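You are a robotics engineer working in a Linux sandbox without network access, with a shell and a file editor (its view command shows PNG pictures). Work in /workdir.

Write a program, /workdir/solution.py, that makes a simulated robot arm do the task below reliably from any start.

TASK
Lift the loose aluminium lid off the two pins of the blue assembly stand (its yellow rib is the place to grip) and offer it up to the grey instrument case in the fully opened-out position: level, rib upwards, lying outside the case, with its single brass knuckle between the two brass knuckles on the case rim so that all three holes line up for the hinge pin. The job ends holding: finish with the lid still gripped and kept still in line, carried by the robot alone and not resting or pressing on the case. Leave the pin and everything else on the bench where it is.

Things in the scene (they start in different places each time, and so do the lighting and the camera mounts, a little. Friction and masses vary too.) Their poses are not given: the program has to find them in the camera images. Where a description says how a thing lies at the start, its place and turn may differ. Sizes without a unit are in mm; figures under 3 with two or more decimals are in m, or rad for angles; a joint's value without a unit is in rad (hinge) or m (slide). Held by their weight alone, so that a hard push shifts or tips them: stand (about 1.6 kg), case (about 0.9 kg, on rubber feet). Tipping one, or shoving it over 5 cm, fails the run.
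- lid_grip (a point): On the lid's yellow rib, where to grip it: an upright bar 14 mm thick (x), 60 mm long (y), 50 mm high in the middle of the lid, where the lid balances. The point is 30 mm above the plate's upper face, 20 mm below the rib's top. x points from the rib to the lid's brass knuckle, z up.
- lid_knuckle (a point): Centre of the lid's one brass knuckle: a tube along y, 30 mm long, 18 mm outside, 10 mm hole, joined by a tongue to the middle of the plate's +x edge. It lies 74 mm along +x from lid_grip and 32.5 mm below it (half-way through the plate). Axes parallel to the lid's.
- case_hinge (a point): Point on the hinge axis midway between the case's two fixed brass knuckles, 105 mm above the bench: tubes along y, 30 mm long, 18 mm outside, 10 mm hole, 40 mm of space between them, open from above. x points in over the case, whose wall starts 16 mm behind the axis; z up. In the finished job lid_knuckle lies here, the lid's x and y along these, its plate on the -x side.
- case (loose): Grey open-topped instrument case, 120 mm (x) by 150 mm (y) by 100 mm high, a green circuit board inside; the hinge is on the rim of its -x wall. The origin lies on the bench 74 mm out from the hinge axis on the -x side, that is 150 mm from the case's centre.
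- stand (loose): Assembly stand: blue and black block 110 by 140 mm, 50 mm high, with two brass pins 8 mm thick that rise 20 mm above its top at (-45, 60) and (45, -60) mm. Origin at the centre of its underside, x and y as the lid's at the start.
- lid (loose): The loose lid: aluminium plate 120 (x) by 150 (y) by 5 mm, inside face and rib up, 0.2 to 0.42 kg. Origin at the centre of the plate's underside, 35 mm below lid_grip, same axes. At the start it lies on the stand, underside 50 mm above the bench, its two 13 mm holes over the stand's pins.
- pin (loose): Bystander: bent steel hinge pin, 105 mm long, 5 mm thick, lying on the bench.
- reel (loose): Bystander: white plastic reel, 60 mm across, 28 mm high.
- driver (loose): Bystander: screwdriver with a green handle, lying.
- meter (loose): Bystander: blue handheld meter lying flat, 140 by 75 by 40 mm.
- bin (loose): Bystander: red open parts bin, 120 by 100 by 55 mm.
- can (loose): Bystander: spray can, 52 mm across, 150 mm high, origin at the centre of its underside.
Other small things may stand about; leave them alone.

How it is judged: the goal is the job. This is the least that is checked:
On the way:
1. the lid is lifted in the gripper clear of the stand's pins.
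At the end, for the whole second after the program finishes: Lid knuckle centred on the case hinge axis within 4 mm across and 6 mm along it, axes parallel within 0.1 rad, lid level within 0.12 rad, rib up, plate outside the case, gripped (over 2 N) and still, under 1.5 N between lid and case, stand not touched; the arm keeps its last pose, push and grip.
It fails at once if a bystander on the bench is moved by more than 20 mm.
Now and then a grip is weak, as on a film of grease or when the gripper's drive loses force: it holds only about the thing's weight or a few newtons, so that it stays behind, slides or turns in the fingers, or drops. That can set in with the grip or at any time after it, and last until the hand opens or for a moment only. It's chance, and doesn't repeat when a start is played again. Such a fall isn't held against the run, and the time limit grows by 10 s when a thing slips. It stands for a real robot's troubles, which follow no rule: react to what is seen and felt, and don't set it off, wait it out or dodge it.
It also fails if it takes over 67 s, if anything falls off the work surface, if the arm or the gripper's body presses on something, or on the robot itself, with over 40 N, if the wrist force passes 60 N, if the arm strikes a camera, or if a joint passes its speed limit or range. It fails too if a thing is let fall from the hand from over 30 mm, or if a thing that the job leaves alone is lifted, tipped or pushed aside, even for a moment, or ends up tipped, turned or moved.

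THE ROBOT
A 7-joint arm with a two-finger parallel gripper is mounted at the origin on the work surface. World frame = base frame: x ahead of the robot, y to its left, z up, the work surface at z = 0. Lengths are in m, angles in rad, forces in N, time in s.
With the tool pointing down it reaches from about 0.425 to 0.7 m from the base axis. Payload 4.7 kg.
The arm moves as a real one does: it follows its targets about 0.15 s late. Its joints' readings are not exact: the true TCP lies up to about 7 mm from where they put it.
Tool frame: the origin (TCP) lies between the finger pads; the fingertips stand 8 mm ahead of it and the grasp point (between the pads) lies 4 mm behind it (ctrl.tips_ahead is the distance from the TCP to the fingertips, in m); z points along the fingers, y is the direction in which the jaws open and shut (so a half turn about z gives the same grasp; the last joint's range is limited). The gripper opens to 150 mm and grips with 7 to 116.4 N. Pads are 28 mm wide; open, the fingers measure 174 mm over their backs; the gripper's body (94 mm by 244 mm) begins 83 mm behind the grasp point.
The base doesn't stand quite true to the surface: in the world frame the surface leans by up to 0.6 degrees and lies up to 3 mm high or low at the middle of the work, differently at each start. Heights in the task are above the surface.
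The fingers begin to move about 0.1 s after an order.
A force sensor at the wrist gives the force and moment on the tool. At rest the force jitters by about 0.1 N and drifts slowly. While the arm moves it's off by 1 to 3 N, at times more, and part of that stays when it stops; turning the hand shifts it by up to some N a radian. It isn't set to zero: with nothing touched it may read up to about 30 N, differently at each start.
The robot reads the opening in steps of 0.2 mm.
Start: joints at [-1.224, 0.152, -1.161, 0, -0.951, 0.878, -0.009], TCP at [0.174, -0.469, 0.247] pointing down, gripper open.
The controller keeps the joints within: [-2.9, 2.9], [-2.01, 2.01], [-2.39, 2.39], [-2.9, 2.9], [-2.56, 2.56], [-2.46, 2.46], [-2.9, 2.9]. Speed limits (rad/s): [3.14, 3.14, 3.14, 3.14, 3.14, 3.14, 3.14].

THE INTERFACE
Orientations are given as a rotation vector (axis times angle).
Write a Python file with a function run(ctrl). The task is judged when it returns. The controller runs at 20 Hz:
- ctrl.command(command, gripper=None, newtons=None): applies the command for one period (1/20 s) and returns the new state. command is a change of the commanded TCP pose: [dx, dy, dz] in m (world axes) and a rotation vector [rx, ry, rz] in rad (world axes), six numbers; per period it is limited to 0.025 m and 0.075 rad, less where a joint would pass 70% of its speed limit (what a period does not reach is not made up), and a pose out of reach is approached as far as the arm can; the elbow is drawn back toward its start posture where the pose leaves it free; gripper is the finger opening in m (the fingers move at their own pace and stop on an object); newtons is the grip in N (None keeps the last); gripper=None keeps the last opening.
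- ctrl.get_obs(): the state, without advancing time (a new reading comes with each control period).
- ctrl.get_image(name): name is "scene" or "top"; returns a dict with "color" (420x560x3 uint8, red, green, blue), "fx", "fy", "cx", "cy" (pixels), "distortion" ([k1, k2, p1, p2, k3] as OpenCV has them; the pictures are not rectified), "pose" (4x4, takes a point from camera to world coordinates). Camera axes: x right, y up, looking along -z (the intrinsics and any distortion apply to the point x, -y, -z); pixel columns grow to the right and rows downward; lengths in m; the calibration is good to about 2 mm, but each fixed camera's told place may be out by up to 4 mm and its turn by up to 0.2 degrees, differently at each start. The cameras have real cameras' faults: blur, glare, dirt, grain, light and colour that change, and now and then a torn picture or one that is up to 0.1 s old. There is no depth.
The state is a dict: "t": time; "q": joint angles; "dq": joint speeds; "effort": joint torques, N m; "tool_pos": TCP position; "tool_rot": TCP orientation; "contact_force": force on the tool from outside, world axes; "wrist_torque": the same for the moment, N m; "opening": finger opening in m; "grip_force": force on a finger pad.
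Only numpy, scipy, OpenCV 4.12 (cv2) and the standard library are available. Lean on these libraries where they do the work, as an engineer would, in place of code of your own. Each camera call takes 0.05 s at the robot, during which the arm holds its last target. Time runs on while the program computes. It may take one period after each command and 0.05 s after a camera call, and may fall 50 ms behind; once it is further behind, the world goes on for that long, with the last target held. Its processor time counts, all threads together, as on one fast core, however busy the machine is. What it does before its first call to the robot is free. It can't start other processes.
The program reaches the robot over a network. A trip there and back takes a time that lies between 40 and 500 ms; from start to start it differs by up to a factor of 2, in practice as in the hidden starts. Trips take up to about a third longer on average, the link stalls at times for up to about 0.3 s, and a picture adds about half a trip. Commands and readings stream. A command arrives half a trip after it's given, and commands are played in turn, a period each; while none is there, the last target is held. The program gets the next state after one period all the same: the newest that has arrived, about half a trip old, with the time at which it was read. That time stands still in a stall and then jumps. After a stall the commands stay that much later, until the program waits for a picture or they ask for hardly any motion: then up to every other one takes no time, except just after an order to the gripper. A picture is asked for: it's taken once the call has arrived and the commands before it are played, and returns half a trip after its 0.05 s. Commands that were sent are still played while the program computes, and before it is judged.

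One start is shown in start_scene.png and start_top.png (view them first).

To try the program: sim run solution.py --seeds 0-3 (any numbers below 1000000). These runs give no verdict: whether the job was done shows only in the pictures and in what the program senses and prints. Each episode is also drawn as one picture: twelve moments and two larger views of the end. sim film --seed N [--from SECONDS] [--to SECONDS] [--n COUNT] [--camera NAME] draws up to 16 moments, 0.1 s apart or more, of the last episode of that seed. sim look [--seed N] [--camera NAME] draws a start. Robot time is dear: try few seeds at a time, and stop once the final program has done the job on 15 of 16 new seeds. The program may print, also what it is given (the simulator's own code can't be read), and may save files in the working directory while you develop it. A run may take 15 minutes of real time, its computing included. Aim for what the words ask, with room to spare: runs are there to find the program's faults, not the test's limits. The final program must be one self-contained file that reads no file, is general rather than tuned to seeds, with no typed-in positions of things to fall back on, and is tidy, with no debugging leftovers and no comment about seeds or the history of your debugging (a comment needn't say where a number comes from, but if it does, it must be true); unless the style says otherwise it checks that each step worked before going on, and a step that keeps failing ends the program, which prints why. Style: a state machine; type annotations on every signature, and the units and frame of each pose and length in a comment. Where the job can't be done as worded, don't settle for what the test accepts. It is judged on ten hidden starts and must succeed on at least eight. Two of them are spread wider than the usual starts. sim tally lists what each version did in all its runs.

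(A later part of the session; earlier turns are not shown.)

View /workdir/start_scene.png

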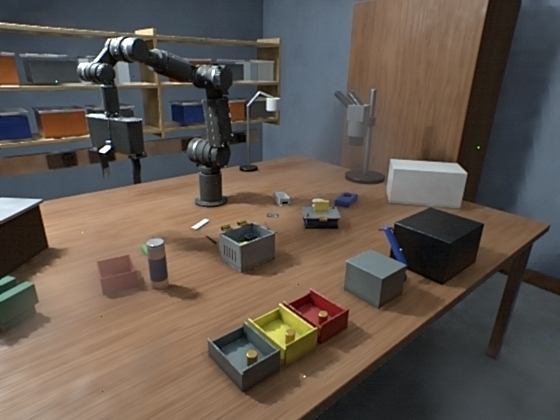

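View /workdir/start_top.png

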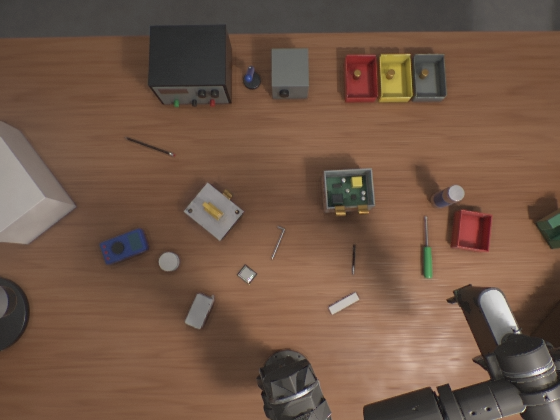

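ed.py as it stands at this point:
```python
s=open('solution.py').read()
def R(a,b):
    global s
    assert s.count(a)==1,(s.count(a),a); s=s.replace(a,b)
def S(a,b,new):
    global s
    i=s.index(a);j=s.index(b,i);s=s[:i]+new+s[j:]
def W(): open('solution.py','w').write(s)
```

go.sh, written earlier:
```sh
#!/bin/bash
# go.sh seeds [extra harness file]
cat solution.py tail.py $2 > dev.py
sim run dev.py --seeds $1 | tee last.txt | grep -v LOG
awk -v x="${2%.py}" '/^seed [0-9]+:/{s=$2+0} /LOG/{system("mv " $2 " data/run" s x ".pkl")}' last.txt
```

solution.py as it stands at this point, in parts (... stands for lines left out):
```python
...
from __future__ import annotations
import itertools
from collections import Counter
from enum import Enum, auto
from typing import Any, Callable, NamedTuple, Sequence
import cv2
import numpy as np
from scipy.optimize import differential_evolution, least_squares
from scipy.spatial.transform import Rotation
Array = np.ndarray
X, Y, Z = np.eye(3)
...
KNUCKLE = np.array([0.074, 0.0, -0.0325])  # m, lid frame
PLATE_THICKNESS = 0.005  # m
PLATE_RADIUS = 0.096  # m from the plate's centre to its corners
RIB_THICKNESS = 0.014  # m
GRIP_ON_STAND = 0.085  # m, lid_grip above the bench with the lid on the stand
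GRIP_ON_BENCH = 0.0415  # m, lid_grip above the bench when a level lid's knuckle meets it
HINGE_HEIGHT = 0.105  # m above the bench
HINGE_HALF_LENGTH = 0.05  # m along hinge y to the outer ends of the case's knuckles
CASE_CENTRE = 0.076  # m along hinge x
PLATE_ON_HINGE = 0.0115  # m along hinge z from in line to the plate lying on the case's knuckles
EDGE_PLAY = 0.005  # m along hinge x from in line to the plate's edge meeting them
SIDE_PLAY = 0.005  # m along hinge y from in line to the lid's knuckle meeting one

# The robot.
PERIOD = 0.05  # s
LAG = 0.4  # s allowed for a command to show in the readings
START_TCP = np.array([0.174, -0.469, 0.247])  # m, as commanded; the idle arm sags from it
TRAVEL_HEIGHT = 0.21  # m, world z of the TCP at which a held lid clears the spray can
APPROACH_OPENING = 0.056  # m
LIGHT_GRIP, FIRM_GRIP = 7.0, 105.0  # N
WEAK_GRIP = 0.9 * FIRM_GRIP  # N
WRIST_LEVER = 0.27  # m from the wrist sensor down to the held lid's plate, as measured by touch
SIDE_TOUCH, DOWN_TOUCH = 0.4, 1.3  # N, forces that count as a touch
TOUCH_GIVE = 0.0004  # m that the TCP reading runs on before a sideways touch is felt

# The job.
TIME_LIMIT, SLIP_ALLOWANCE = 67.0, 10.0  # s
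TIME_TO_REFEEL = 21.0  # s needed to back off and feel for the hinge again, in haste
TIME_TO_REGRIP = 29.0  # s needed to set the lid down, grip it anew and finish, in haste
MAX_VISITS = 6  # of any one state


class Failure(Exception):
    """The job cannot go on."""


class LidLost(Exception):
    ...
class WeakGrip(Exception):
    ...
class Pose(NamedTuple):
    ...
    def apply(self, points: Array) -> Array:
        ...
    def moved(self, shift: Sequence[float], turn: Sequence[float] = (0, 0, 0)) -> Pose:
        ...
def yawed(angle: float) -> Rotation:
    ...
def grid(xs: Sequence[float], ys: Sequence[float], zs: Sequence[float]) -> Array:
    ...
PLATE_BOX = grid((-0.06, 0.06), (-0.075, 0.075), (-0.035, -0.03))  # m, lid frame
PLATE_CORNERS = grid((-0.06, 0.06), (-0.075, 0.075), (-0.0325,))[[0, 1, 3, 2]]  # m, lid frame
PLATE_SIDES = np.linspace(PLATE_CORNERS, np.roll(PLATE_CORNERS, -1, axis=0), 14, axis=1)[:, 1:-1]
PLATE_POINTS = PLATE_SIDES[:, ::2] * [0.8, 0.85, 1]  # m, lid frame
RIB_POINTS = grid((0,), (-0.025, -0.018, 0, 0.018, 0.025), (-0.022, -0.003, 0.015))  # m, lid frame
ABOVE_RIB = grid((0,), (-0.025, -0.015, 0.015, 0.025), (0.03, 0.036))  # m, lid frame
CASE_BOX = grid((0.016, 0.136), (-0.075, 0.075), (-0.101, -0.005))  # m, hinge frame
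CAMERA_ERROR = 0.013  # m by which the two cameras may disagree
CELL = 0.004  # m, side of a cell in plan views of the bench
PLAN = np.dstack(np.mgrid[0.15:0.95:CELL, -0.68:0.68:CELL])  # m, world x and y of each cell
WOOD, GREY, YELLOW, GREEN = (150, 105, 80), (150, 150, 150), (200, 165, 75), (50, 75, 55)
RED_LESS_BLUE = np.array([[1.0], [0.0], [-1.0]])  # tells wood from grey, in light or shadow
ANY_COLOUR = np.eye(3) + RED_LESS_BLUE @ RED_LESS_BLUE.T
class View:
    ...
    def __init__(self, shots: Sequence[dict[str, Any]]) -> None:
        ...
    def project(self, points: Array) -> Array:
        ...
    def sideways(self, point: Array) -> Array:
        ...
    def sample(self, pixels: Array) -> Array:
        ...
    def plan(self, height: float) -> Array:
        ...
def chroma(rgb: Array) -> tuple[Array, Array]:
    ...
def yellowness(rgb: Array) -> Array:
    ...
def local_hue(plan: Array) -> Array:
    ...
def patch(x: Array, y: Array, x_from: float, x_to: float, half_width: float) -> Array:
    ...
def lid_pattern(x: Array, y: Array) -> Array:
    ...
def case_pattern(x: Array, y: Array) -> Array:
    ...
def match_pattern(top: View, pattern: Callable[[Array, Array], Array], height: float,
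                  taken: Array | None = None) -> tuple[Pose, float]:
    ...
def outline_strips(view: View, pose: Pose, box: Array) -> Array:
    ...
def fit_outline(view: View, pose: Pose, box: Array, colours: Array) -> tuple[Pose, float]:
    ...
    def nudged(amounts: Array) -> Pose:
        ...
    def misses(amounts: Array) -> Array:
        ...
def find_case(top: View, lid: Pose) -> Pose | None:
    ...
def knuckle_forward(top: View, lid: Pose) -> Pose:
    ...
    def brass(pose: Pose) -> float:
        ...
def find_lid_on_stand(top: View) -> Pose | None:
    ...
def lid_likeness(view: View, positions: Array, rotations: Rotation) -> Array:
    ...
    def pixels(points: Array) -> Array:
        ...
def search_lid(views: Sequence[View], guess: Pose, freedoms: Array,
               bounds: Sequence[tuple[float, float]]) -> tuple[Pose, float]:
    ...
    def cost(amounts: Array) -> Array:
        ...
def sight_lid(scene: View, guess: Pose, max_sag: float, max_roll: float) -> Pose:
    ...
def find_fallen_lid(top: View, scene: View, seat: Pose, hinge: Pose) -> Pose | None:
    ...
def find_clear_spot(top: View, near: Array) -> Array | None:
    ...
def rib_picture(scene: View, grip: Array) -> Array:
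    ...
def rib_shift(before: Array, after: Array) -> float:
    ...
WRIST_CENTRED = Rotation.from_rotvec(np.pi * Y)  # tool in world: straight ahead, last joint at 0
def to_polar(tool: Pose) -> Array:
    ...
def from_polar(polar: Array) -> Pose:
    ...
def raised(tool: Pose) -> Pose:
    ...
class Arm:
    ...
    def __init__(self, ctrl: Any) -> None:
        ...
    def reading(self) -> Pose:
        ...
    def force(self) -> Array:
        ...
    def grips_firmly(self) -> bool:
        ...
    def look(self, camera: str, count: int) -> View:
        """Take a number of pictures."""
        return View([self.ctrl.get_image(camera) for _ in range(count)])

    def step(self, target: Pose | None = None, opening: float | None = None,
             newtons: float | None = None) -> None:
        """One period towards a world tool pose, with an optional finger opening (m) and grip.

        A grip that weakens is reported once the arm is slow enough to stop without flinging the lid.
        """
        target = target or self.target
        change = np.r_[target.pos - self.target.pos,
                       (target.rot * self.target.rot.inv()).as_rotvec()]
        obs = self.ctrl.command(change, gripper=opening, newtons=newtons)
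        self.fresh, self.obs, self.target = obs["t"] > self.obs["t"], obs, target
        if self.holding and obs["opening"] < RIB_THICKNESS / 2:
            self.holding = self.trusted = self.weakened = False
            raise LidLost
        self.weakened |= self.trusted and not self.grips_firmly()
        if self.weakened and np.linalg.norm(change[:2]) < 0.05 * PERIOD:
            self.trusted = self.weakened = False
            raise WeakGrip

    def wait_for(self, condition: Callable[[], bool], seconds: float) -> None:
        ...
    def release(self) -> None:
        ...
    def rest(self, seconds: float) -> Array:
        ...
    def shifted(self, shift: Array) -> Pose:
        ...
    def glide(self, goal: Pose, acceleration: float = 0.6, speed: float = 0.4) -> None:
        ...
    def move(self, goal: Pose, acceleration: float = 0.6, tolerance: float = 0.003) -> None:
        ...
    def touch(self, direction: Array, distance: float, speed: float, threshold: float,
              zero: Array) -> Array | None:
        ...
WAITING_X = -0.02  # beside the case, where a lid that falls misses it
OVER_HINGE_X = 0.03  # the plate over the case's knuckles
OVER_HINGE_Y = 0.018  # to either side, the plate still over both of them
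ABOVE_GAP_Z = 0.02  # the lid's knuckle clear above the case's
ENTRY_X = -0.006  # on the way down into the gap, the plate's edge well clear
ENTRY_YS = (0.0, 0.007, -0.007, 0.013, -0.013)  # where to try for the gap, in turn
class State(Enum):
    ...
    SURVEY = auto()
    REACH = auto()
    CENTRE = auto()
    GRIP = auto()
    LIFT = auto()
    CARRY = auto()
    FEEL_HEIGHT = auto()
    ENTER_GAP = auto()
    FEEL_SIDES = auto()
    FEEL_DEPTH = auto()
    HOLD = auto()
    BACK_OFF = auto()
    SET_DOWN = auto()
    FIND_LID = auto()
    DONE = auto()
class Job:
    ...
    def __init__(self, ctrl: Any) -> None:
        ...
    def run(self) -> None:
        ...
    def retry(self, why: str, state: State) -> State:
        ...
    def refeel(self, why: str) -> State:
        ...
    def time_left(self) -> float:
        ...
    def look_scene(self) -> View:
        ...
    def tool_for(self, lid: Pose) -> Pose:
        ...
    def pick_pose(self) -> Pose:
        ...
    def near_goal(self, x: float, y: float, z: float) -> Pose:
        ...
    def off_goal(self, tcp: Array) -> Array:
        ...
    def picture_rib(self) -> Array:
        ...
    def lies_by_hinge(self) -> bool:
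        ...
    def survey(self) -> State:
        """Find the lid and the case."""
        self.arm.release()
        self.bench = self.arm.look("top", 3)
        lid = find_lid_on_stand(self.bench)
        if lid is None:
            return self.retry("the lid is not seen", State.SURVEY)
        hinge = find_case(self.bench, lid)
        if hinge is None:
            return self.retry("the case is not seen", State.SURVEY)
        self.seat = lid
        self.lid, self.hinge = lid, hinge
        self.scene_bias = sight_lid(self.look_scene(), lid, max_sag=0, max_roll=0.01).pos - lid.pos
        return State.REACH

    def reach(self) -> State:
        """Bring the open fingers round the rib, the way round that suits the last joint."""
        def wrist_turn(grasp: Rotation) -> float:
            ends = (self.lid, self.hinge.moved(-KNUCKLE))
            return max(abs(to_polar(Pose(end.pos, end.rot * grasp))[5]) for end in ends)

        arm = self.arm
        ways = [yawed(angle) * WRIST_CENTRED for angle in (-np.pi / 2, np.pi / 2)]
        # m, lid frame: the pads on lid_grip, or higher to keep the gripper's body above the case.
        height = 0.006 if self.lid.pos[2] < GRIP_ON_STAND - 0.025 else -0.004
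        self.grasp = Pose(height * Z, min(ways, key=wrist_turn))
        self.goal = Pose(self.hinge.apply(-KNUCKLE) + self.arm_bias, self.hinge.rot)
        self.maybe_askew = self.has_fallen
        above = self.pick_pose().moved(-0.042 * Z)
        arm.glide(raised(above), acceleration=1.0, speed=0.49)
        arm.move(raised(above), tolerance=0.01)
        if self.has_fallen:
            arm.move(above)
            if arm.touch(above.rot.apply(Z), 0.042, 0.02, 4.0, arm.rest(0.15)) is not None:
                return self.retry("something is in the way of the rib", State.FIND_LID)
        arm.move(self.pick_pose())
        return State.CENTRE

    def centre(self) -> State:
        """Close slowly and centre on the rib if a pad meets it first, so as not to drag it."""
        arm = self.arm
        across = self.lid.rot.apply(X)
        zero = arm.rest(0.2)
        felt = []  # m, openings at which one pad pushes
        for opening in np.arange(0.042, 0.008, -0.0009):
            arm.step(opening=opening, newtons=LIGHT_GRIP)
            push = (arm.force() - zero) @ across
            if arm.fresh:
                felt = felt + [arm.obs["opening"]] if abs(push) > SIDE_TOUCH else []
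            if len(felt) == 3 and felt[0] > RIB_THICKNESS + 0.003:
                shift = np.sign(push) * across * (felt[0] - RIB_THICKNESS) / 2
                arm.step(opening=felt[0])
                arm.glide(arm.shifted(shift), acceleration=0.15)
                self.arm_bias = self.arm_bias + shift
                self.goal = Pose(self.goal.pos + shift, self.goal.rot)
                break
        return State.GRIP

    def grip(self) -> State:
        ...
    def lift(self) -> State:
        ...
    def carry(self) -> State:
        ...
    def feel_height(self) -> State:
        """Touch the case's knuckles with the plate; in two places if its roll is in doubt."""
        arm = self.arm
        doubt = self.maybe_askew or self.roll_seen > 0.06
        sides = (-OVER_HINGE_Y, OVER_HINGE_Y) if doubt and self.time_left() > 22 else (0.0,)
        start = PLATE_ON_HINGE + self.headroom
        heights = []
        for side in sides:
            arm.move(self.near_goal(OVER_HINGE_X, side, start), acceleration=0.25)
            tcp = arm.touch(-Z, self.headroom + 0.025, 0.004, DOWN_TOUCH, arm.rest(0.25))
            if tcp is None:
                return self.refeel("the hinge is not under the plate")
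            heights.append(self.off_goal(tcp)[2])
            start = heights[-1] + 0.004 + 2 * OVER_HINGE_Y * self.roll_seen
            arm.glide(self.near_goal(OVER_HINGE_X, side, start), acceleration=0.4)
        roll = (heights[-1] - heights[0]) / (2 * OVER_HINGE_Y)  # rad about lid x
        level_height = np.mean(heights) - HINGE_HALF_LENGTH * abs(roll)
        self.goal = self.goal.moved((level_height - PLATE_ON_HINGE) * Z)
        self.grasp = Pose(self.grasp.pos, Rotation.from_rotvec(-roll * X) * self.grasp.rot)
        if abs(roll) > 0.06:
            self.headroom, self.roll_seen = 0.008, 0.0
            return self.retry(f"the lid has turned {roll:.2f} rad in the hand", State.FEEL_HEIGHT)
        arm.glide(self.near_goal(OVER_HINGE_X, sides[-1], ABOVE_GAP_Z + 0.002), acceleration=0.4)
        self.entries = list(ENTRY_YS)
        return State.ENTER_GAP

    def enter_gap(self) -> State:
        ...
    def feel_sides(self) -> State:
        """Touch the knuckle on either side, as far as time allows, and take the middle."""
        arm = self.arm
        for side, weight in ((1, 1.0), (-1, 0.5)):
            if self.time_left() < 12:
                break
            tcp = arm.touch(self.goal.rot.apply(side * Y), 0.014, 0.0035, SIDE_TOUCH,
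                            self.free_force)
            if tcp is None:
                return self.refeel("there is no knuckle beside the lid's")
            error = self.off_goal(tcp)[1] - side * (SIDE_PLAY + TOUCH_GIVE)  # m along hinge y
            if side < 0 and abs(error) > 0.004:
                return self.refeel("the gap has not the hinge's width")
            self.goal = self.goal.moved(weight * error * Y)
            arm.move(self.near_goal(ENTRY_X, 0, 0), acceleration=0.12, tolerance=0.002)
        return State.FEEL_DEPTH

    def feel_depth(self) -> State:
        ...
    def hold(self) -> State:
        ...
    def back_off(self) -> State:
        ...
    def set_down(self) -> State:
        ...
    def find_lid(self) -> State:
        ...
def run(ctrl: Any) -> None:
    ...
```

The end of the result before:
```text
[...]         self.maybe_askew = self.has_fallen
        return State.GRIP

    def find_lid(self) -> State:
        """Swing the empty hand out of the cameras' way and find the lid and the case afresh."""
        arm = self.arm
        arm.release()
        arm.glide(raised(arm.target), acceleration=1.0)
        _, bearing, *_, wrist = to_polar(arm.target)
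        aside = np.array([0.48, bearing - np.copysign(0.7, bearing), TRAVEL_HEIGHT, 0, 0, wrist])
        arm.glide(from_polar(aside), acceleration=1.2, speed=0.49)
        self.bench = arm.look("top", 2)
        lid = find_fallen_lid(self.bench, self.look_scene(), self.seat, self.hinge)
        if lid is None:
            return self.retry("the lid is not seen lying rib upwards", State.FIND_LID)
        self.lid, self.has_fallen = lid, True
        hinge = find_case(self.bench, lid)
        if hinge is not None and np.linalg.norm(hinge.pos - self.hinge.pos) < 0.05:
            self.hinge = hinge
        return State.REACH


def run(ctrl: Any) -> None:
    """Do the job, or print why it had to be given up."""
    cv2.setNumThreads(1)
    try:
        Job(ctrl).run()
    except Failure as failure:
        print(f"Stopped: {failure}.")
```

```bash
cd /workdir; python3 - <<'E'
from ed import *
R("START_TCP = np.array([0.174, -0.469, 0.247])  # m, as commanded; the idle arm sags from it","START_TCP = np.array([0.1741, -0.4687, 0.2465])  # m, as commanded; the idle arm sags from it")
R('''        if self.lifted:
            spot = find_clear_spot(self.bench, arm.target.pos)
            if spot is not None:
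                self.lid = Pose(np.append(spot, GRIP_ON_BENCH), self.goal.rot)
''','''        spot = find_clear_spot(self.bench, arm.target.pos) if self.lifted else None
        if spot is not None:
            self.lid = Pose(np.append(spot, GRIP_ON_BENCH), self.goal.rot)
        if self.lifted:
''')
R("if tcp[2] > down.pos[2] + 0.012:","if spot is None and tcp[2] > down.pos[2] + 0.012:")
W()
for nm,tag,n in (('carry','CARRY',18),('sides','FEEL_SIDES',60),('height','FEEL_HEIGHT',50),('lift','LIFT',17)):
    open(f'drop{nm}.py','w').write(f'''
def _inject(s,c,g,n):
    if s.fired is False and s.tag=='{tag}' and s.n>={n}: s.fired=0;g=.03
    elif s.fired is not False:
        s.fired+=1
        if s.fired==4: g=0.
    return s.c.command(c,gripper=g,newtons=n)
''')
open('yerr.py','w').write('''
_l=Job.lift
def _l2(s):
    s.goal=s.goal.moved((0,.009,0));return _l(s)
Job.lift=_l2
''')
open('roll.py','w').write('''
_c=Job.centre
def _c2(s):
    s.arm.move(Pose(s.arm.target.pos,Rotation.from_rotvec(s.lid.rot.apply(X)*.16)*s.arm.target.rot));return _c(s)
Job.centre=_c2
''')
E
./go.sh 18 dropcarry.py; ./go.sh 17 dropsides.py; ./go.sh 18 yerr.py;  ./go.sh 15 roll.py
```

```text
seed 18: ran (59.39 s, 1.41 s of it while the program computed)
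  peaks (forces smoothed over 0.04 s; joint_speed as a share of its limit): {'wrist_N': 7.1, 'joint_speed': 0.31}
  printed:
      0.0 s  SURVEY 
      0.0 s  REACH lid [ 0.55  -0.153  0.085] [-0.15  0.    0.  ] hinge [0.5132 0.1716 0.105 ] 0.07
      7.2 s  CENTRE [0. 0. 0.]
      9.3 s  GRIP [0. 0. 0.]
      9.6 s  LIFT ('bias', array([0., 0., 0.]))
     11.1 s  CARRY [0. 0. 0.]
             the lid has left the fingers [0. 0. 0.]
     12.6 s  FIND_LID [0. 0. 0.]
     14.4 s  REACH lid [0.497 0.022 0.038] [-0.04  0.    0.  ] hinge [0.5133 0.1712 0.105 ] 0.07
     21.7 s  CENTRE [0. 0. 0.]
     23.8 s  GRIP [0. 0. 0.]
     24.1 s  LIFT ('bias', array([0., 0., 0.]))
     26.6 s  CARRY [0. 0. 0.]
     28.0 s  FEEL_HEIGHT headroom 15.0 rollseen 0.067
     39.4 s  ENTER_GAP [ 0.   0.  -3.1] roll -0.011
     44.3 s  FEEL_SIDES [ 0.   0.  -3.1]
     51.5 s  FEEL_DEPTH [ 0.  -0.2 -3.1]
     54.6 s  HOLD [-3.9 -0.2 -3.1]
             rib shift 1.0
    The lid is held in line with the hinge. [-3.9 -0.2 -3.1]
    end t 56.9 drift [0.05 0.02 0.04] off [0.  0.3 0. ] grip 104.8
    grip trace 9.5:105 12.2:0 24.0:105
seed 18 drawn, picture: /workdir/pics/film_67_18.png
1 run
seed 17: stopped at 67.00 s: out of time (67.0 s, 1.24 s of it while the program computed)
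  peaks (forces smoothed over 0.04 s; joint_speed as a share of its limit): {'wrist_N': 7.9, 'joint_speed': 0.39}
  printed:
      0.0 s  SURVEY 
      0.0 s  REACH lid [0.441 0.138 0.085] [-0.4  0.   0. ] hinge [ 0.5163 -0.1816  0.105 ] 0.08
      7.2 s  CENTRE [0. 0. 0.]
      9.3 s  GRIP [0. 0. 0.]
      9.7 s  LIFT ('bias', array([0., 0., 0.]))
     11.2 s  CARRY [0. 0. 0.]
     13.2 s  FEEL_HEIGHT headroom 9.0 rollseen 0.001
     19.9 s  ENTER_GAP [ 0.   0.  -2.7] roll 0.000
     25.1 s  FEEL_SIDES [ 0.   0.  -2.7]
             the grip has weakened [-0.  -0.9 -2.7]
     28.4 s  BACK_OFF [-0.  -0.9 -2.7]
             the lid has left the fingers [-0.  -0.9 -2.7]
     28.7 s  FIND_LID [-0.  -0.9 -2.7]
     31.2 s  REACH lid [ 0.427 -0.178  0.039] [-0.03  0.    0.  ] hinge [ 0.5164 -0.1835  0.105 ] 0.08
     43.2 s  CENTRE [0. 0. 0.]
     45.3 s  GRIP [0. 0. 0.]
     45.7 s  LIFT ('bias', array([0., 0., 0.]))
     48.2 s  CARRY [0. 0. 0.]
     48.8 s  FEEL_HEIGHT headroom 15.0 rollseen 0.057
     60.2 s  ENTER_GAP [ 0.  0. -2.] roll 0.052
     65.4 s  FEEL_SIDES [ 0.  0. -2.]
     65.4 s  FEEL_DEPTH [ 0.  0. -2.]
    grip trace 9.6:105 28.4:23 28.4:0 45.6:105
seed 17 drawn, picture: /workdir/pics/film_68_17.png
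1 run
seed 18: ran (42.96 s, 0.61 s of it while the program computed)
  peaks (forces smoothed over 0.04 s; joint_speed as a share of its limit): {'wrist_N': 11.12, 'joint_speed': 0.27}
  printed:
      0.0 s  SURVEY 
      0.0 s  REACH lid [ 0.55  -0.153  0.085] [-0.15  0.    0.  ] hinge [0.5132 0.1716 0.105 ] 0.07
      7.1 s  CENTRE [0. 0. 0.]
      9.2 s  GRIP [0. 0. 0.]
      9.6 s  LIFT ('bias', array([0., 0., 0.]))
     11.1 s  CARRY [0. 9. 0.]
     13.1 s  FEEL_HEIGHT headroom 9.0 rollseen 0.010
     18.6 s  ENTER_GAP [0.  9.  0.4] roll 0.000
             the lid has landed on a knuckle [0.  9.  0.4]
     21.7 s  ENTER_GAP [0.  9.  0.4] roll 0.000
             the lid has landed on a knuckle [0.  9.  0.4]
     24.6 s  ENTER_GAP [0.  9.  0.4] roll 0.000
     29.2 s  FEEL_SIDES [0.  2.  0.4]
     35.0 s  FEEL_DEPTH [ 0.  -0.6  0.4]
     38.2 s  HOLD [-3.4 -0.6  0.4]
             rib shift 1.4
    The lid is held in line with the hinge. [-3.4 -0.6  0.4]
    end t 40.4 drift [0.01 0.   0.01] off [0.4 0.2 0. ] grip 105.0
    grip trace 9.4:105
seed 18 drawn, picture: /workdir/pics/film_69_18.png
1 run
seed 15: ran (51.95 s, 0.62 s of it while the program computed)
  peaks (forces smoothed over 0.04 s; joint_speed as a share of its limit): {'wrist_N': 6.3, 'joint_speed': 0.31}
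  printed:
      0.0 s  SURVEY 
      0.0 s  REACH lid [0.443 0.274 0.085] [-0.4  0.   0. ] hinge [ 0.4866 -0.1844  0.105 ] -0.11
      6.8 s  CENTRE [0. 0. 0.]
     10.2 s  GRIP [0. 0. 0.]
     10.6 s  LIFT ('bias', array([0., 0., 0.]))
     12.1 s  CARRY [0. 0. 0.]
     14.4 s  FEEL_HEIGHT headroom 16.0 rollseen 0.190
             the lid has turned -0.16 rad in the hand [ 0.   0.  -3.5]
     26.1 s  FEEL_HEIGHT headroom 8.0 rollseen 0.000
     30.6 s  ENTER_GAP [ 0.   0.  -3.4] roll 0.157
     35.5 s  FEEL_SIDES [ 0.   0.  -3.4]
     42.8 s  FEEL_DEPTH [ 0.   1.5 -3.4]
     47.2 s  HOLD [ 0.4  1.5 -3.4]
             rib shift 1.4
    The lid is held in line with the hinge. [ 0.4  1.5 -3.4]
    end t 49.5 drift [0.01 0.02 0.02] off [ 0.1 -0.2  0. ] grip 105.0
    grip trace 10.4:105
seed 15 drawn, picture: /workdir/pics/film_70_15.png
1 run
```

```bash
cd /workdir; python3 - <<'E'
import pickle,numpy as np
np.set_printoptions(suppress=True,precision=1,linewidth=200)
log=pickle.load(open('data/run17dropsides.pkl','rb'))[0]
for o in log[::5]:
    if 28<o['t']<49: print('%.1f'%o['t'],o['tag'],o['tool_pos']*1e3,(o['tool_pos']-o['cmd']-[.1741,-.4687,.2465])*1e3,o['contact_force'],o['q'][6].round(2))
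E
sim film --seed 17 --from 28 --to 49 --n 12 --camera top
```

```text
28.2 FEEL_SIDES [ 434.9 -187.7  130.5] [-1.7  0.7 -0.3] [13.9 -1.8 -4.3] -2.06
28.5 BACK_OFF [ 436.1 -188.5  131.4] [-0.4  0.2  0. ] [14.  -2.2 -1.2] -2.06
28.7 BACK_OFF [ 436.6 -188.8  131.4] [  2.   -0.  -11.9] [13.9 -1.7 -1.3] -2.06
29.0 FIND_LID [ 437.9 -189.8  136.5] [ 3.3 -1.  -6.8] [14.6 -2.1 -2.1] -2.06
29.2 FIND_LID [ 435.4 -188.9  142.3] [ 0.8 -0.1 -1. ] [14.2 -1.7 -1.3] -2.06
29.5 FIND_LID [ 434.9 -188.7  143.1] [  0.3   0.1 -11.8] [14.  -1.9 -1.3] -2.06
29.7 FIND_LID [ 434.1 -188.3  147.6] [ -0.6   0.4 -50.9] [13.6 -2.1 -2.4] -2.06
30.0 FIND_LID [ 435.4 -188.9  185.5] [  0.7  -0.3 -24.5] [13.2 -2.5 -0.8] -2.06
30.2 FIND_LID [ 435.2 -188.8  209.5] [-10.3 -25.8  -0.5] [13.4 -2.1 -0.8] -2.06
30.5 FIND_LID [ 437.2 -182.9  210.6] [ -32.9 -107.5    0.6] [12.9 -2.5 -1.5] -2.06
30.7 FIND_LID [ 462.3 -111.7  212.3] [ -14.2 -153.     2.3] [14.5 -2.8  0.1] -2.06
31.0 FIND_LID [478.8   4.5 212.3] [  14.5 -115.9    2.3] [16.5 -0.4 -1.9] -2.06
31.2 FIND_LID [468.8 102.  212.3] [  8.8 -35.3   2.3] [15.  -2.4 -0.8] -2.06
33.4 REACH [460.  137.5 210. ] [-0.   0.4  0. ] [15.3 -2.1 -1.1] -2.06
33.7 REACH [460.1 137.1 210. ] [-0.3  1.8  0. ] [14.8 -2.2 -1.2] -2.06
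33.9 REACH [460.5 135.7 210. ] [-0.9  4.8  0. ] [16.  -1.6 -1.7] -2.05
34.2 REACH [461.4 132.4 210. ] [-1.7  9.1  0. ] [15.4 -2.4 -1.5] -2.01
34.4 REACH [463.3 126.  210. ] [-2.1 14.   0. ] [14.4 -1.6 -1.1] -1.94
34.7 REACH [465.9 115.9 210. ] [-2.1 19.2  0. ] [15.5 -1.2 -1.4] -1.84
34.9 REACH [469.1 102.1 210. ] [-1.3 24.1  0. ] [14.1 -3.1 -1.1] -1.7
35.2 REACH [472.4  84.5 210.5] [ 0.  28.5  0.5] [14.6 -1.6  0.2] -1.52
35.4 REACH [475.6  62.8 211.8] [ 2.3 31.4  1.8] [13.2 -2.1 -1.4] -1.3
35.7 REACH [477.2  39.7 212.3] [ 4.3 34.5  2.3] [12.9 -1.3 -1.9] -1.07
35.9 REACH [477.3  12.8 212.3] [ 6.3 34.7  2.3] [13.  -1.  -1.4] -0.8
36.2 REACH [475.9 -13.5 212.3] [ 8.4 35.4  2.3] [12.  -0.7 -1. ] -0.54
36.4 REACH [472.9 -40.8 212.4] [10.2 33.9  2.4] [13.5  0.2 -0.3] -0.27
36.7 REACH [468.4 -67.3 212.4] [11.6 31.3  2.4] [12.  -0.5 -1.6] 0.0
36.9 REACH [462.8 -92.1 212.4] [12.3 27.8  2.4] [12.4 -0.5 -2.4] 0.26
37.2 REACH [ 456.3 -115.1  212.4] [12.1 22.8  2.4] [12.8  1.3 -1.7] 0.5
37.4 REACH [ 450.1 -133.7  212.4] [11.6 18.8  2.4] [13.3  1.9 -2.9] 0.7
37.7 REACH [ 444.1 -149.6  212.5] [10.3 13.9  2.5] [13.4  1.7 -0.6] 0.87
37.9 REACH [ 439.  -161.9  212.5] [8.6 9.2 2.5] [13.   1.9 -1.7] 1.01
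38.2 REACH [ 435.  -170.9  212.5] [6.7 4.6 2.5] [14.   1.9 -1.7] 1.11
38.4 REACH [ 430.3 -175.3  211. ] [3.  2.2 1. ] [14.  2. -2.] 1.17
38.7 REACH [ 427.9 -177.4  210.3] [0.8 0.6 0.3] [14.3  2.2 -1.8] 1.2
38.9 REACH [ 427.2 -178.1  210.1] [ 0.1 -0.1  0.1] [14.1  1.8 -1.5] 1.2
39.2 REACH [ 427.1 -178.1  210. ] [-0.  -0.2 10. ] [14.5  1.9 -1.5] 1.21
39.4 REACH [ 426.4 -177.8  205.3] [-0.7  0.1 46.4] [15.1  1.9 -1. ] 1.21
39.7 REACH [ 425.4 -177.4  175.6] [-1.7  0.5 65.4] [14.2  1.1 -1.3] 1.21
39.9 REACH [ 425.2 -177.3  127.4] [-1.9  0.6 39.6] [14.2  2.3 -2.7] 1.21
40.2 REACH [ 425.9 -177.6   93.9] [-1.3  0.4  6.9] [14.8  2.5 -2.5] 1.21
40.4 REACH [ 427.1 -178.1   87.8] [-0.  -0.2  0.8] [14.4  1.3 -1.4] 1.21
40.7 REACH [ 427.2 -178.1   87.3] [ 0.1 -0.2  3.2] [14.2  1.7 -1.1] 1.21
40.9 REACH [ 427.1 -178.1   85.5] [-0.  -0.2  6.5] [14.6  2.1 -1.8] 1.21
41.2 REACH [ 427.2 -177.7   80.6] [0.1 0.3 6.6] [14.9  2.1 -1.1] 1.21
41.4 REACH [ 427.2 -177.7   75.5] [0.1 0.2 6.4] [13.9  1.6 -1.3] 1.21
41.7 REACH [ 427.3 -177.7   70.6] [0.1 0.2 6.6] [14.3  1.7 -1.3] 1.21
41.9 REACH [ 427.3 -177.7   65.6] [0.2 0.2 6.6] [14.1  2.  -2.1] 1.21
42.2 REACH [ 427.3 -177.7   60.6] [0.1 0.2 6.6] [14.7  2.4 -1.4] 1.21
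42.4 REACH [ 427.3 -177.7   55.6] [0.2 0.2 6.6] [14.7  2.1 -1.2] 1.21
42.7 REACH [ 427.3 -177.7   50.5] [0.2 0.2 5.4] [14.5  1.8 -1.9] 1.21
42.9 REACH [ 427.2 -177.7   45.8] [0.  0.2 0.7] [14.5  1.1 -1.8] 1.21
43.2 REACH [ 427.3 -177.8   45.1] [0.2 0.2 0.1] [14.5  1.6 -1.2] 1.21
43.4 CENTRE [ 427.4 -177.8   45. ] [ 0.3  0.1 -0. ] [14.6  1.9 -1.5] 1.21
43.7 CENTRE [ 427.5 -177.8   45. ] [ 0.4  0.1 -0.1] [14.5  1.4 -1.5] 1.21
43.9 CENTRE [ 427.6 -177.9   44.9] [ 0.5  0.1 -0.1] [14.6  1.7 -1.3] 1.21
44.2 CENTRE [ 427.7 -177.9   44.9] [ 0.5  0.  -0.1] [14.6  1.5 -1.3] 1.21
44.4 CENTRE [ 427.7 -177.9   44.9] [ 0.6  0.  -0.2] [14.8  1.5 -1.4] 1.21
44.7 CENTRE [ 427.2 -177.7   44.9] [ 0.1  0.2 -0.2] [14.6  1.6 -1.3] 1.21
44.9 CENTRE [ 427.1 -177.7   44.9] [ 0.   0.3 -0.2] [14.6  1.3 -1.3] 1.21
45.2 CENTRE [ 428. -178.   45.] [ 0.9 -0.1 -0.1] [15.1  1.9 -1.5] 1.21
45.4 GRIP [ 428.7 -178.3   44.9] [ 1.6 -0.4 -0.1] [14.8  1.8 -0.3] 1.21
45.7 GRIP [ 428.1 -178.3   45. ] [ 1.  -0.4 -0. ] [15.8  1.4  0.1] 1.2
45.9 LIFT [ 427.7 -178.2   45. ] [ 2.2 -0.1 -2.4] [15.5  1.1  0.5] 1.21
46.2 LIFT [ 426.9 -178.1   45.1] [ 11.    0.9 -15.7] [16.4  1.3 -0.7] 1.2
46.4 LIFT [ 417.8 -178.3   55.3] [ 12.7   1.5 -20.7] [14.6  2.1 -3.5] 1.2
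46.7 LIFT [ 407.5 -179.6   72.2] [ 5.3  0.4 -7.8] [14.1  1.3 -3.8] 1.18
46.9 LIFT [ 401.3 -179.4   79.6] [-0.9  0.6 -5.1] [14.5  1.4 -4. ] 1.18
47.2 LIFT [ 400.4 -179.2   80.6] [ -1.8   0.8 -26.8] [14.8  1.7 -4.2] 1.18
47.4 LIFT [ 399.6 -178.8   96.1] [ -2.6   1.2 -49. ] [14.7  1.9 -4.1] 1.18
47.7 LIFT [ 401.9 -179.9  133.4] [ -0.3   0.1 -49.3] [15.1  1.3 -4.6] 1.18
47.9 LIFT [ 402.4 -180.1  172.7] [  0.1  -0.1 -32.7] [14.1  1.7 -3.3] 1.18
48.2 LIFT [ 402.4 -180.1  199.7] [  0.2  -0.1 -10.3] [14.4  1.5 -3.4] 1.18
48.4 CARRY [ 402.2 -180.   209.4] [-10.3   5.7  -0.6] [14.6  2.  -3.8] 1.18
48.7 CARRY [ 406.  -182.3  212.1] [-16.7   9.1   2.1] [13.5  1.6 -3.4] 1.15
picture: /workdir/pics/part_0_17.png
```

```bash
cd /workdir; python3 - <<'E'
from ed import *
S('        def wrist_turn','        arm = self.arm','''        def awkwardness(grasp: Rotation) -> float:
            """Mostly how near the last joint gets to its stops, else how far it turns; rad."""
            at_lid, at_case = (to_polar(Pose(end.pos, end.rot * grasp))[5]
                               for end in (self.lid, self.hinge.moved(-KNUCKLE)))
            excess = max(abs(at_lid), abs(at_case), WRIST_RANGE) - WRIST_RANGE
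            return 100 * excess + abs(at_lid - to_polar(arm.target)[5])

''')
R("key=wrist_turn","key=awkwardness")
R("APPROACH_OPENING = ","WRIST_RANGE = 2.5  # rad of the last joint's 2.9 either way that are used\nAPPROACH_OPENING = ")
R("TIME_TO_REFEEL = 21.0","TIME_TO_REFEEL = 22.5")
R("TIME_TO_REGRIP = 29.0  # s needed to set the lid down, grip it anew and finish, in haste\n","""TIME_TO_REGRIP = 31.0  # s needed to set the lid down, grip it anew and finish, in haste
TIME_TO_FEEL_ROLL = 25.0  # s needed to finish if the height is felt in two places
TIME_TO_FEEL_SIDE = 12.5  # s needed to finish if one more side of the gap is felt
""")
R('''        doubt = self.maybe_askew or self.roll_seen > 0.06
        sides = (-OVER_HINGE_Y, OVER_HINGE_Y) if doubt and self.time_left() > 22 else (0.0,)
''','''        sides = (0.0,)
        if (self.maybe_askew or self.roll_seen > 0.06) and self.time_left() > TIME_TO_FEEL_ROLL:
            sides = (-OVER_HINGE_Y, OVER_HINGE_Y)
''')
R("self.time_left() < 12:","self.time_left() < TIME_TO_FEEL_SIDE:")
R('''        A grip that weakens is reported once the arm is slow enough to stop without flinging the lid.''','''        A weak grip is reported once the arm is slow enough to stop without flinging the lid.''')
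R('''        self.seat = lid
        self.lid, self.hinge = lid, hinge
''','''        self.seat, self.lid, self.hinge = lid, lid, hinge
''')
W()
open('dropgap.py','w').write(open('dropsides.py').read().replace("s.n>=60","s.n>=2"))
for n in ('gap','height','lift'): open(f'drop{n}.py','a').write('SLIP_ALLOWANCE=0\n')
E
./go.sh 18 dropgap.py; ./go.sh 12 dropheight.py; ./go.sh 13 droplift.py
```

```text
seed 18: ran (61.62 s, 1.34 s of it while the program computed)
  peaks (forces smoothed over 0.04 s; joint_speed as a share of its limit): {'wrist_N': 10.38, 'joint_speed': 0.43}
  printed:
      0.0 s  SURVEY 
      0.0 s  REACH lid [ 0.55  -0.153  0.085] [-0.15  0.    0.  ] hinge [0.5132 0.1716 0.105 ] 0.07
      5.7 s  CENTRE [0. 0. 0.]
      7.8 s  GRIP [0. 0. 0.]
      8.1 s  LIFT ('bias', array([0., 0., 0.]))
      9.6 s  CARRY [0. 0. 0.]
     11.6 s  FEEL_HEIGHT headroom 12.2 rollseen 0.124
     22.6 s  ENTER_GAP [0.  0.  0.2] roll -0.002
     27.6 s  FEEL_SIDES [0.  0.  0.2]
             the grip has weakened [0.  0.  0.2]
     27.9 s  BACK_OFF [0.  0.  0.2]
             the lid has left the fingers [0.  0.  0.2]
     28.3 s  FIND_LID [0.  0.  0.2]
     30.7 s  REACH lid [0.435 0.171 0.04 ] [0.05 0.   0.  ] hinge [0.5134 0.17   0.105 ] 0.08
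     38.1 s  CENTRE [0. 0. 0.]
     40.2 s  GRIP [0. 0. 0.]
     40.5 s  LIFT ('bias', array([0., 0., 0.]))
     43.0 s  CARRY [0. 0. 0.]
     43.5 s  FEEL_HEIGHT headroom 15.0 rollseen 0.057
     50.1 s  ENTER_GAP [0.  0.  1.5] roll -0.000
     55.0 s  FEEL_SIDES [0.  0.  1.5]
     55.0 s  FEEL_DEPTH [0.  0.  1.5]
     57.4 s  HOLD [-5.6 -0.   1.5]
             rib shift 2.8
    Stopped: the lid seems to have slid in the fingers, and there is no time to try again. [-5.6 -0.   1.5]
    end t 59.1 drift [0.03 0.01 0.02] off [0.  0.3 0. ] grip 104.1
    grip trace 8.0:98 27.9:0 40.4:105
seed 18 drawn, picture: /workdir/pics/film_71_18.png
1 run
seed 12: stopped at 67.00 s: out of time (67.0 s, 3.95 s of it while the program computed)
  peaks (forces smoothed over 0.04 s; joint_speed as a share of its limit): {'wrist_N': 35.7, 'joint_speed': 0.41}
  printed:
      0.0 s  SURVEY 
      0.0 s  REACH lid [ 0.57  -0.136  0.085] [0.09 0.   0.  ] hinge [0.5859 0.2866 0.105 ] -0.27
      6.0 s  CENTRE [0. 0. 0.]
      8.1 s  GRIP [0. 0. 0.]
      8.5 s  LIFT ('bias', array([0., 0., 0.]))
     10.0 s  CARRY [0. 0. 0.]
     12.4 s  FEEL_HEIGHT headroom 9.0 rollseen 0.010
             the grip has weakened [0. 0. 0.]
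     15.8 s  BACK_OFF [0. 0. 0.]
             the lid has left the fingers [0. 0. 0.]
     16.1 s  FIND_LID [0. 0. 0.]
             the lid is not seen lying rib upwards [0. 0. 0.]
     18.8 s  FIND_LID [0. 0. 0.]
     22.0 s  REACH lid [ 0.577 -0.14   0.055] [-3.04 -0.15 -0.09] hinge [0.586  0.2867 0.105 ] -0.27
             something is in the way of the rib [0. 0. 0.]
     29.9 s  FIND_LID [0. 0. 0.]
     32.5 s  REACH lid [ 0.577 -0.141  0.056] [-3.04 -0.14 -0.1 ] hinge [0.586  0.2871 0.105 ] -0.27
     40.6 s  CENTRE [0. 0. 0.]
     42.1 s  GRIP [ 0. -0. -0.]
             the fingers are not on the rib [ 0. -0. -0.]
     43.3 s  FIND_LID [ 0. -0. -0.]
     46.4 s  REACH lid [ 0.596 -0.142  0.056] [0.14 0.15 0.1 ] hinge [0.5857 0.2865 0.105 ] -0.27
             something is in the way of the rib [ 0. -0. -0.]
     54.2 s  FIND_LID [ 0. -0. -0.]
     56.9 s  REACH lid [ 0.596 -0.142  0.056] [-3.   -0.15 -0.1 ] hinge [0.5859 0.2865 0.105 ] -0.27
             something is in the way of the rib [ 0. -0. -0.]
     65.0 s  FIND_LID [ 0. -0. -0.]
    grip trace 8.3:98 15.8:22 15.8:0 42.0:9 44.3:0
seed 12 drawn, picture: /workdir/pics/film_72_12.png
1 run
seed 13: ran (59.07 s, 1.26 s of it while the program computed)
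  peaks (forces smoothed over 0.04 s; joint_speed as a share of its limit): {'wrist_N': 7.74, 'joint_speed': 0.37}
  printed:
      0.0 s  SURVEY 
      0.0 s  REACH lid [ 0.531 -0.154  0.085] [0.18 0.   0.  ] hinge [0.5811 0.2282 0.105 ] -0.35
      5.9 s  CENTRE [0. 0. 0.]
      8.2 s  GRIP [ 0. -0.  0.]
      8.9 s  LIFT ('bias', array([-2.8, -0.5,  0. ]))
             the grip has weakened [ 0. -0.  0.]
     10.0 s  BACK_OFF [ 0. -0.  0.]
             the lid has left the fingers [ 0. -0.  0.]
     10.3 s  FIND_LID [ 0. -0.  0.]
     12.7 s  REACH lid [ 0.533 -0.152  0.085] [0.19 0.   0.  ] hinge [0.5805 0.2285 0.105 ] -0.35
     20.4 s  CENTRE [ 0. -0.  0.]
     22.5 s  GRIP [ 0. -0.  0.]
     23.4 s  LIFT ('bias', array([-2.8, -0.5,  0. ]))
     24.9 s  CARRY [ 0. -0.  0.]
     27.1 s  FEEL_HEIGHT headroom 16.4 rollseen 0.032
     38.4 s  ENTER_GAP [ 0.  -0.   0.7] roll -0.005
     43.6 s  FEEL_SIDES [ 0.  -0.   0.7]
     50.3 s  FEEL_DEPTH [ 0.  -2.4  0.7]
     53.9 s  HOLD [-3.1 -2.4  0.7]
             rib shift 1.0
    The lid is held in line with the hinge. [-3.1 -2.4  0.7]
    end t 56.3 drift [0. 0. 0.] off [0.1 0.4 0. ] grip 104.9
    grip trace 8.5:9 8.7:105 10.0:27 10.0:0 23.3:105
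seed 13 drawn, picture: /workdir/pics/film_73_13.png
1 run
```

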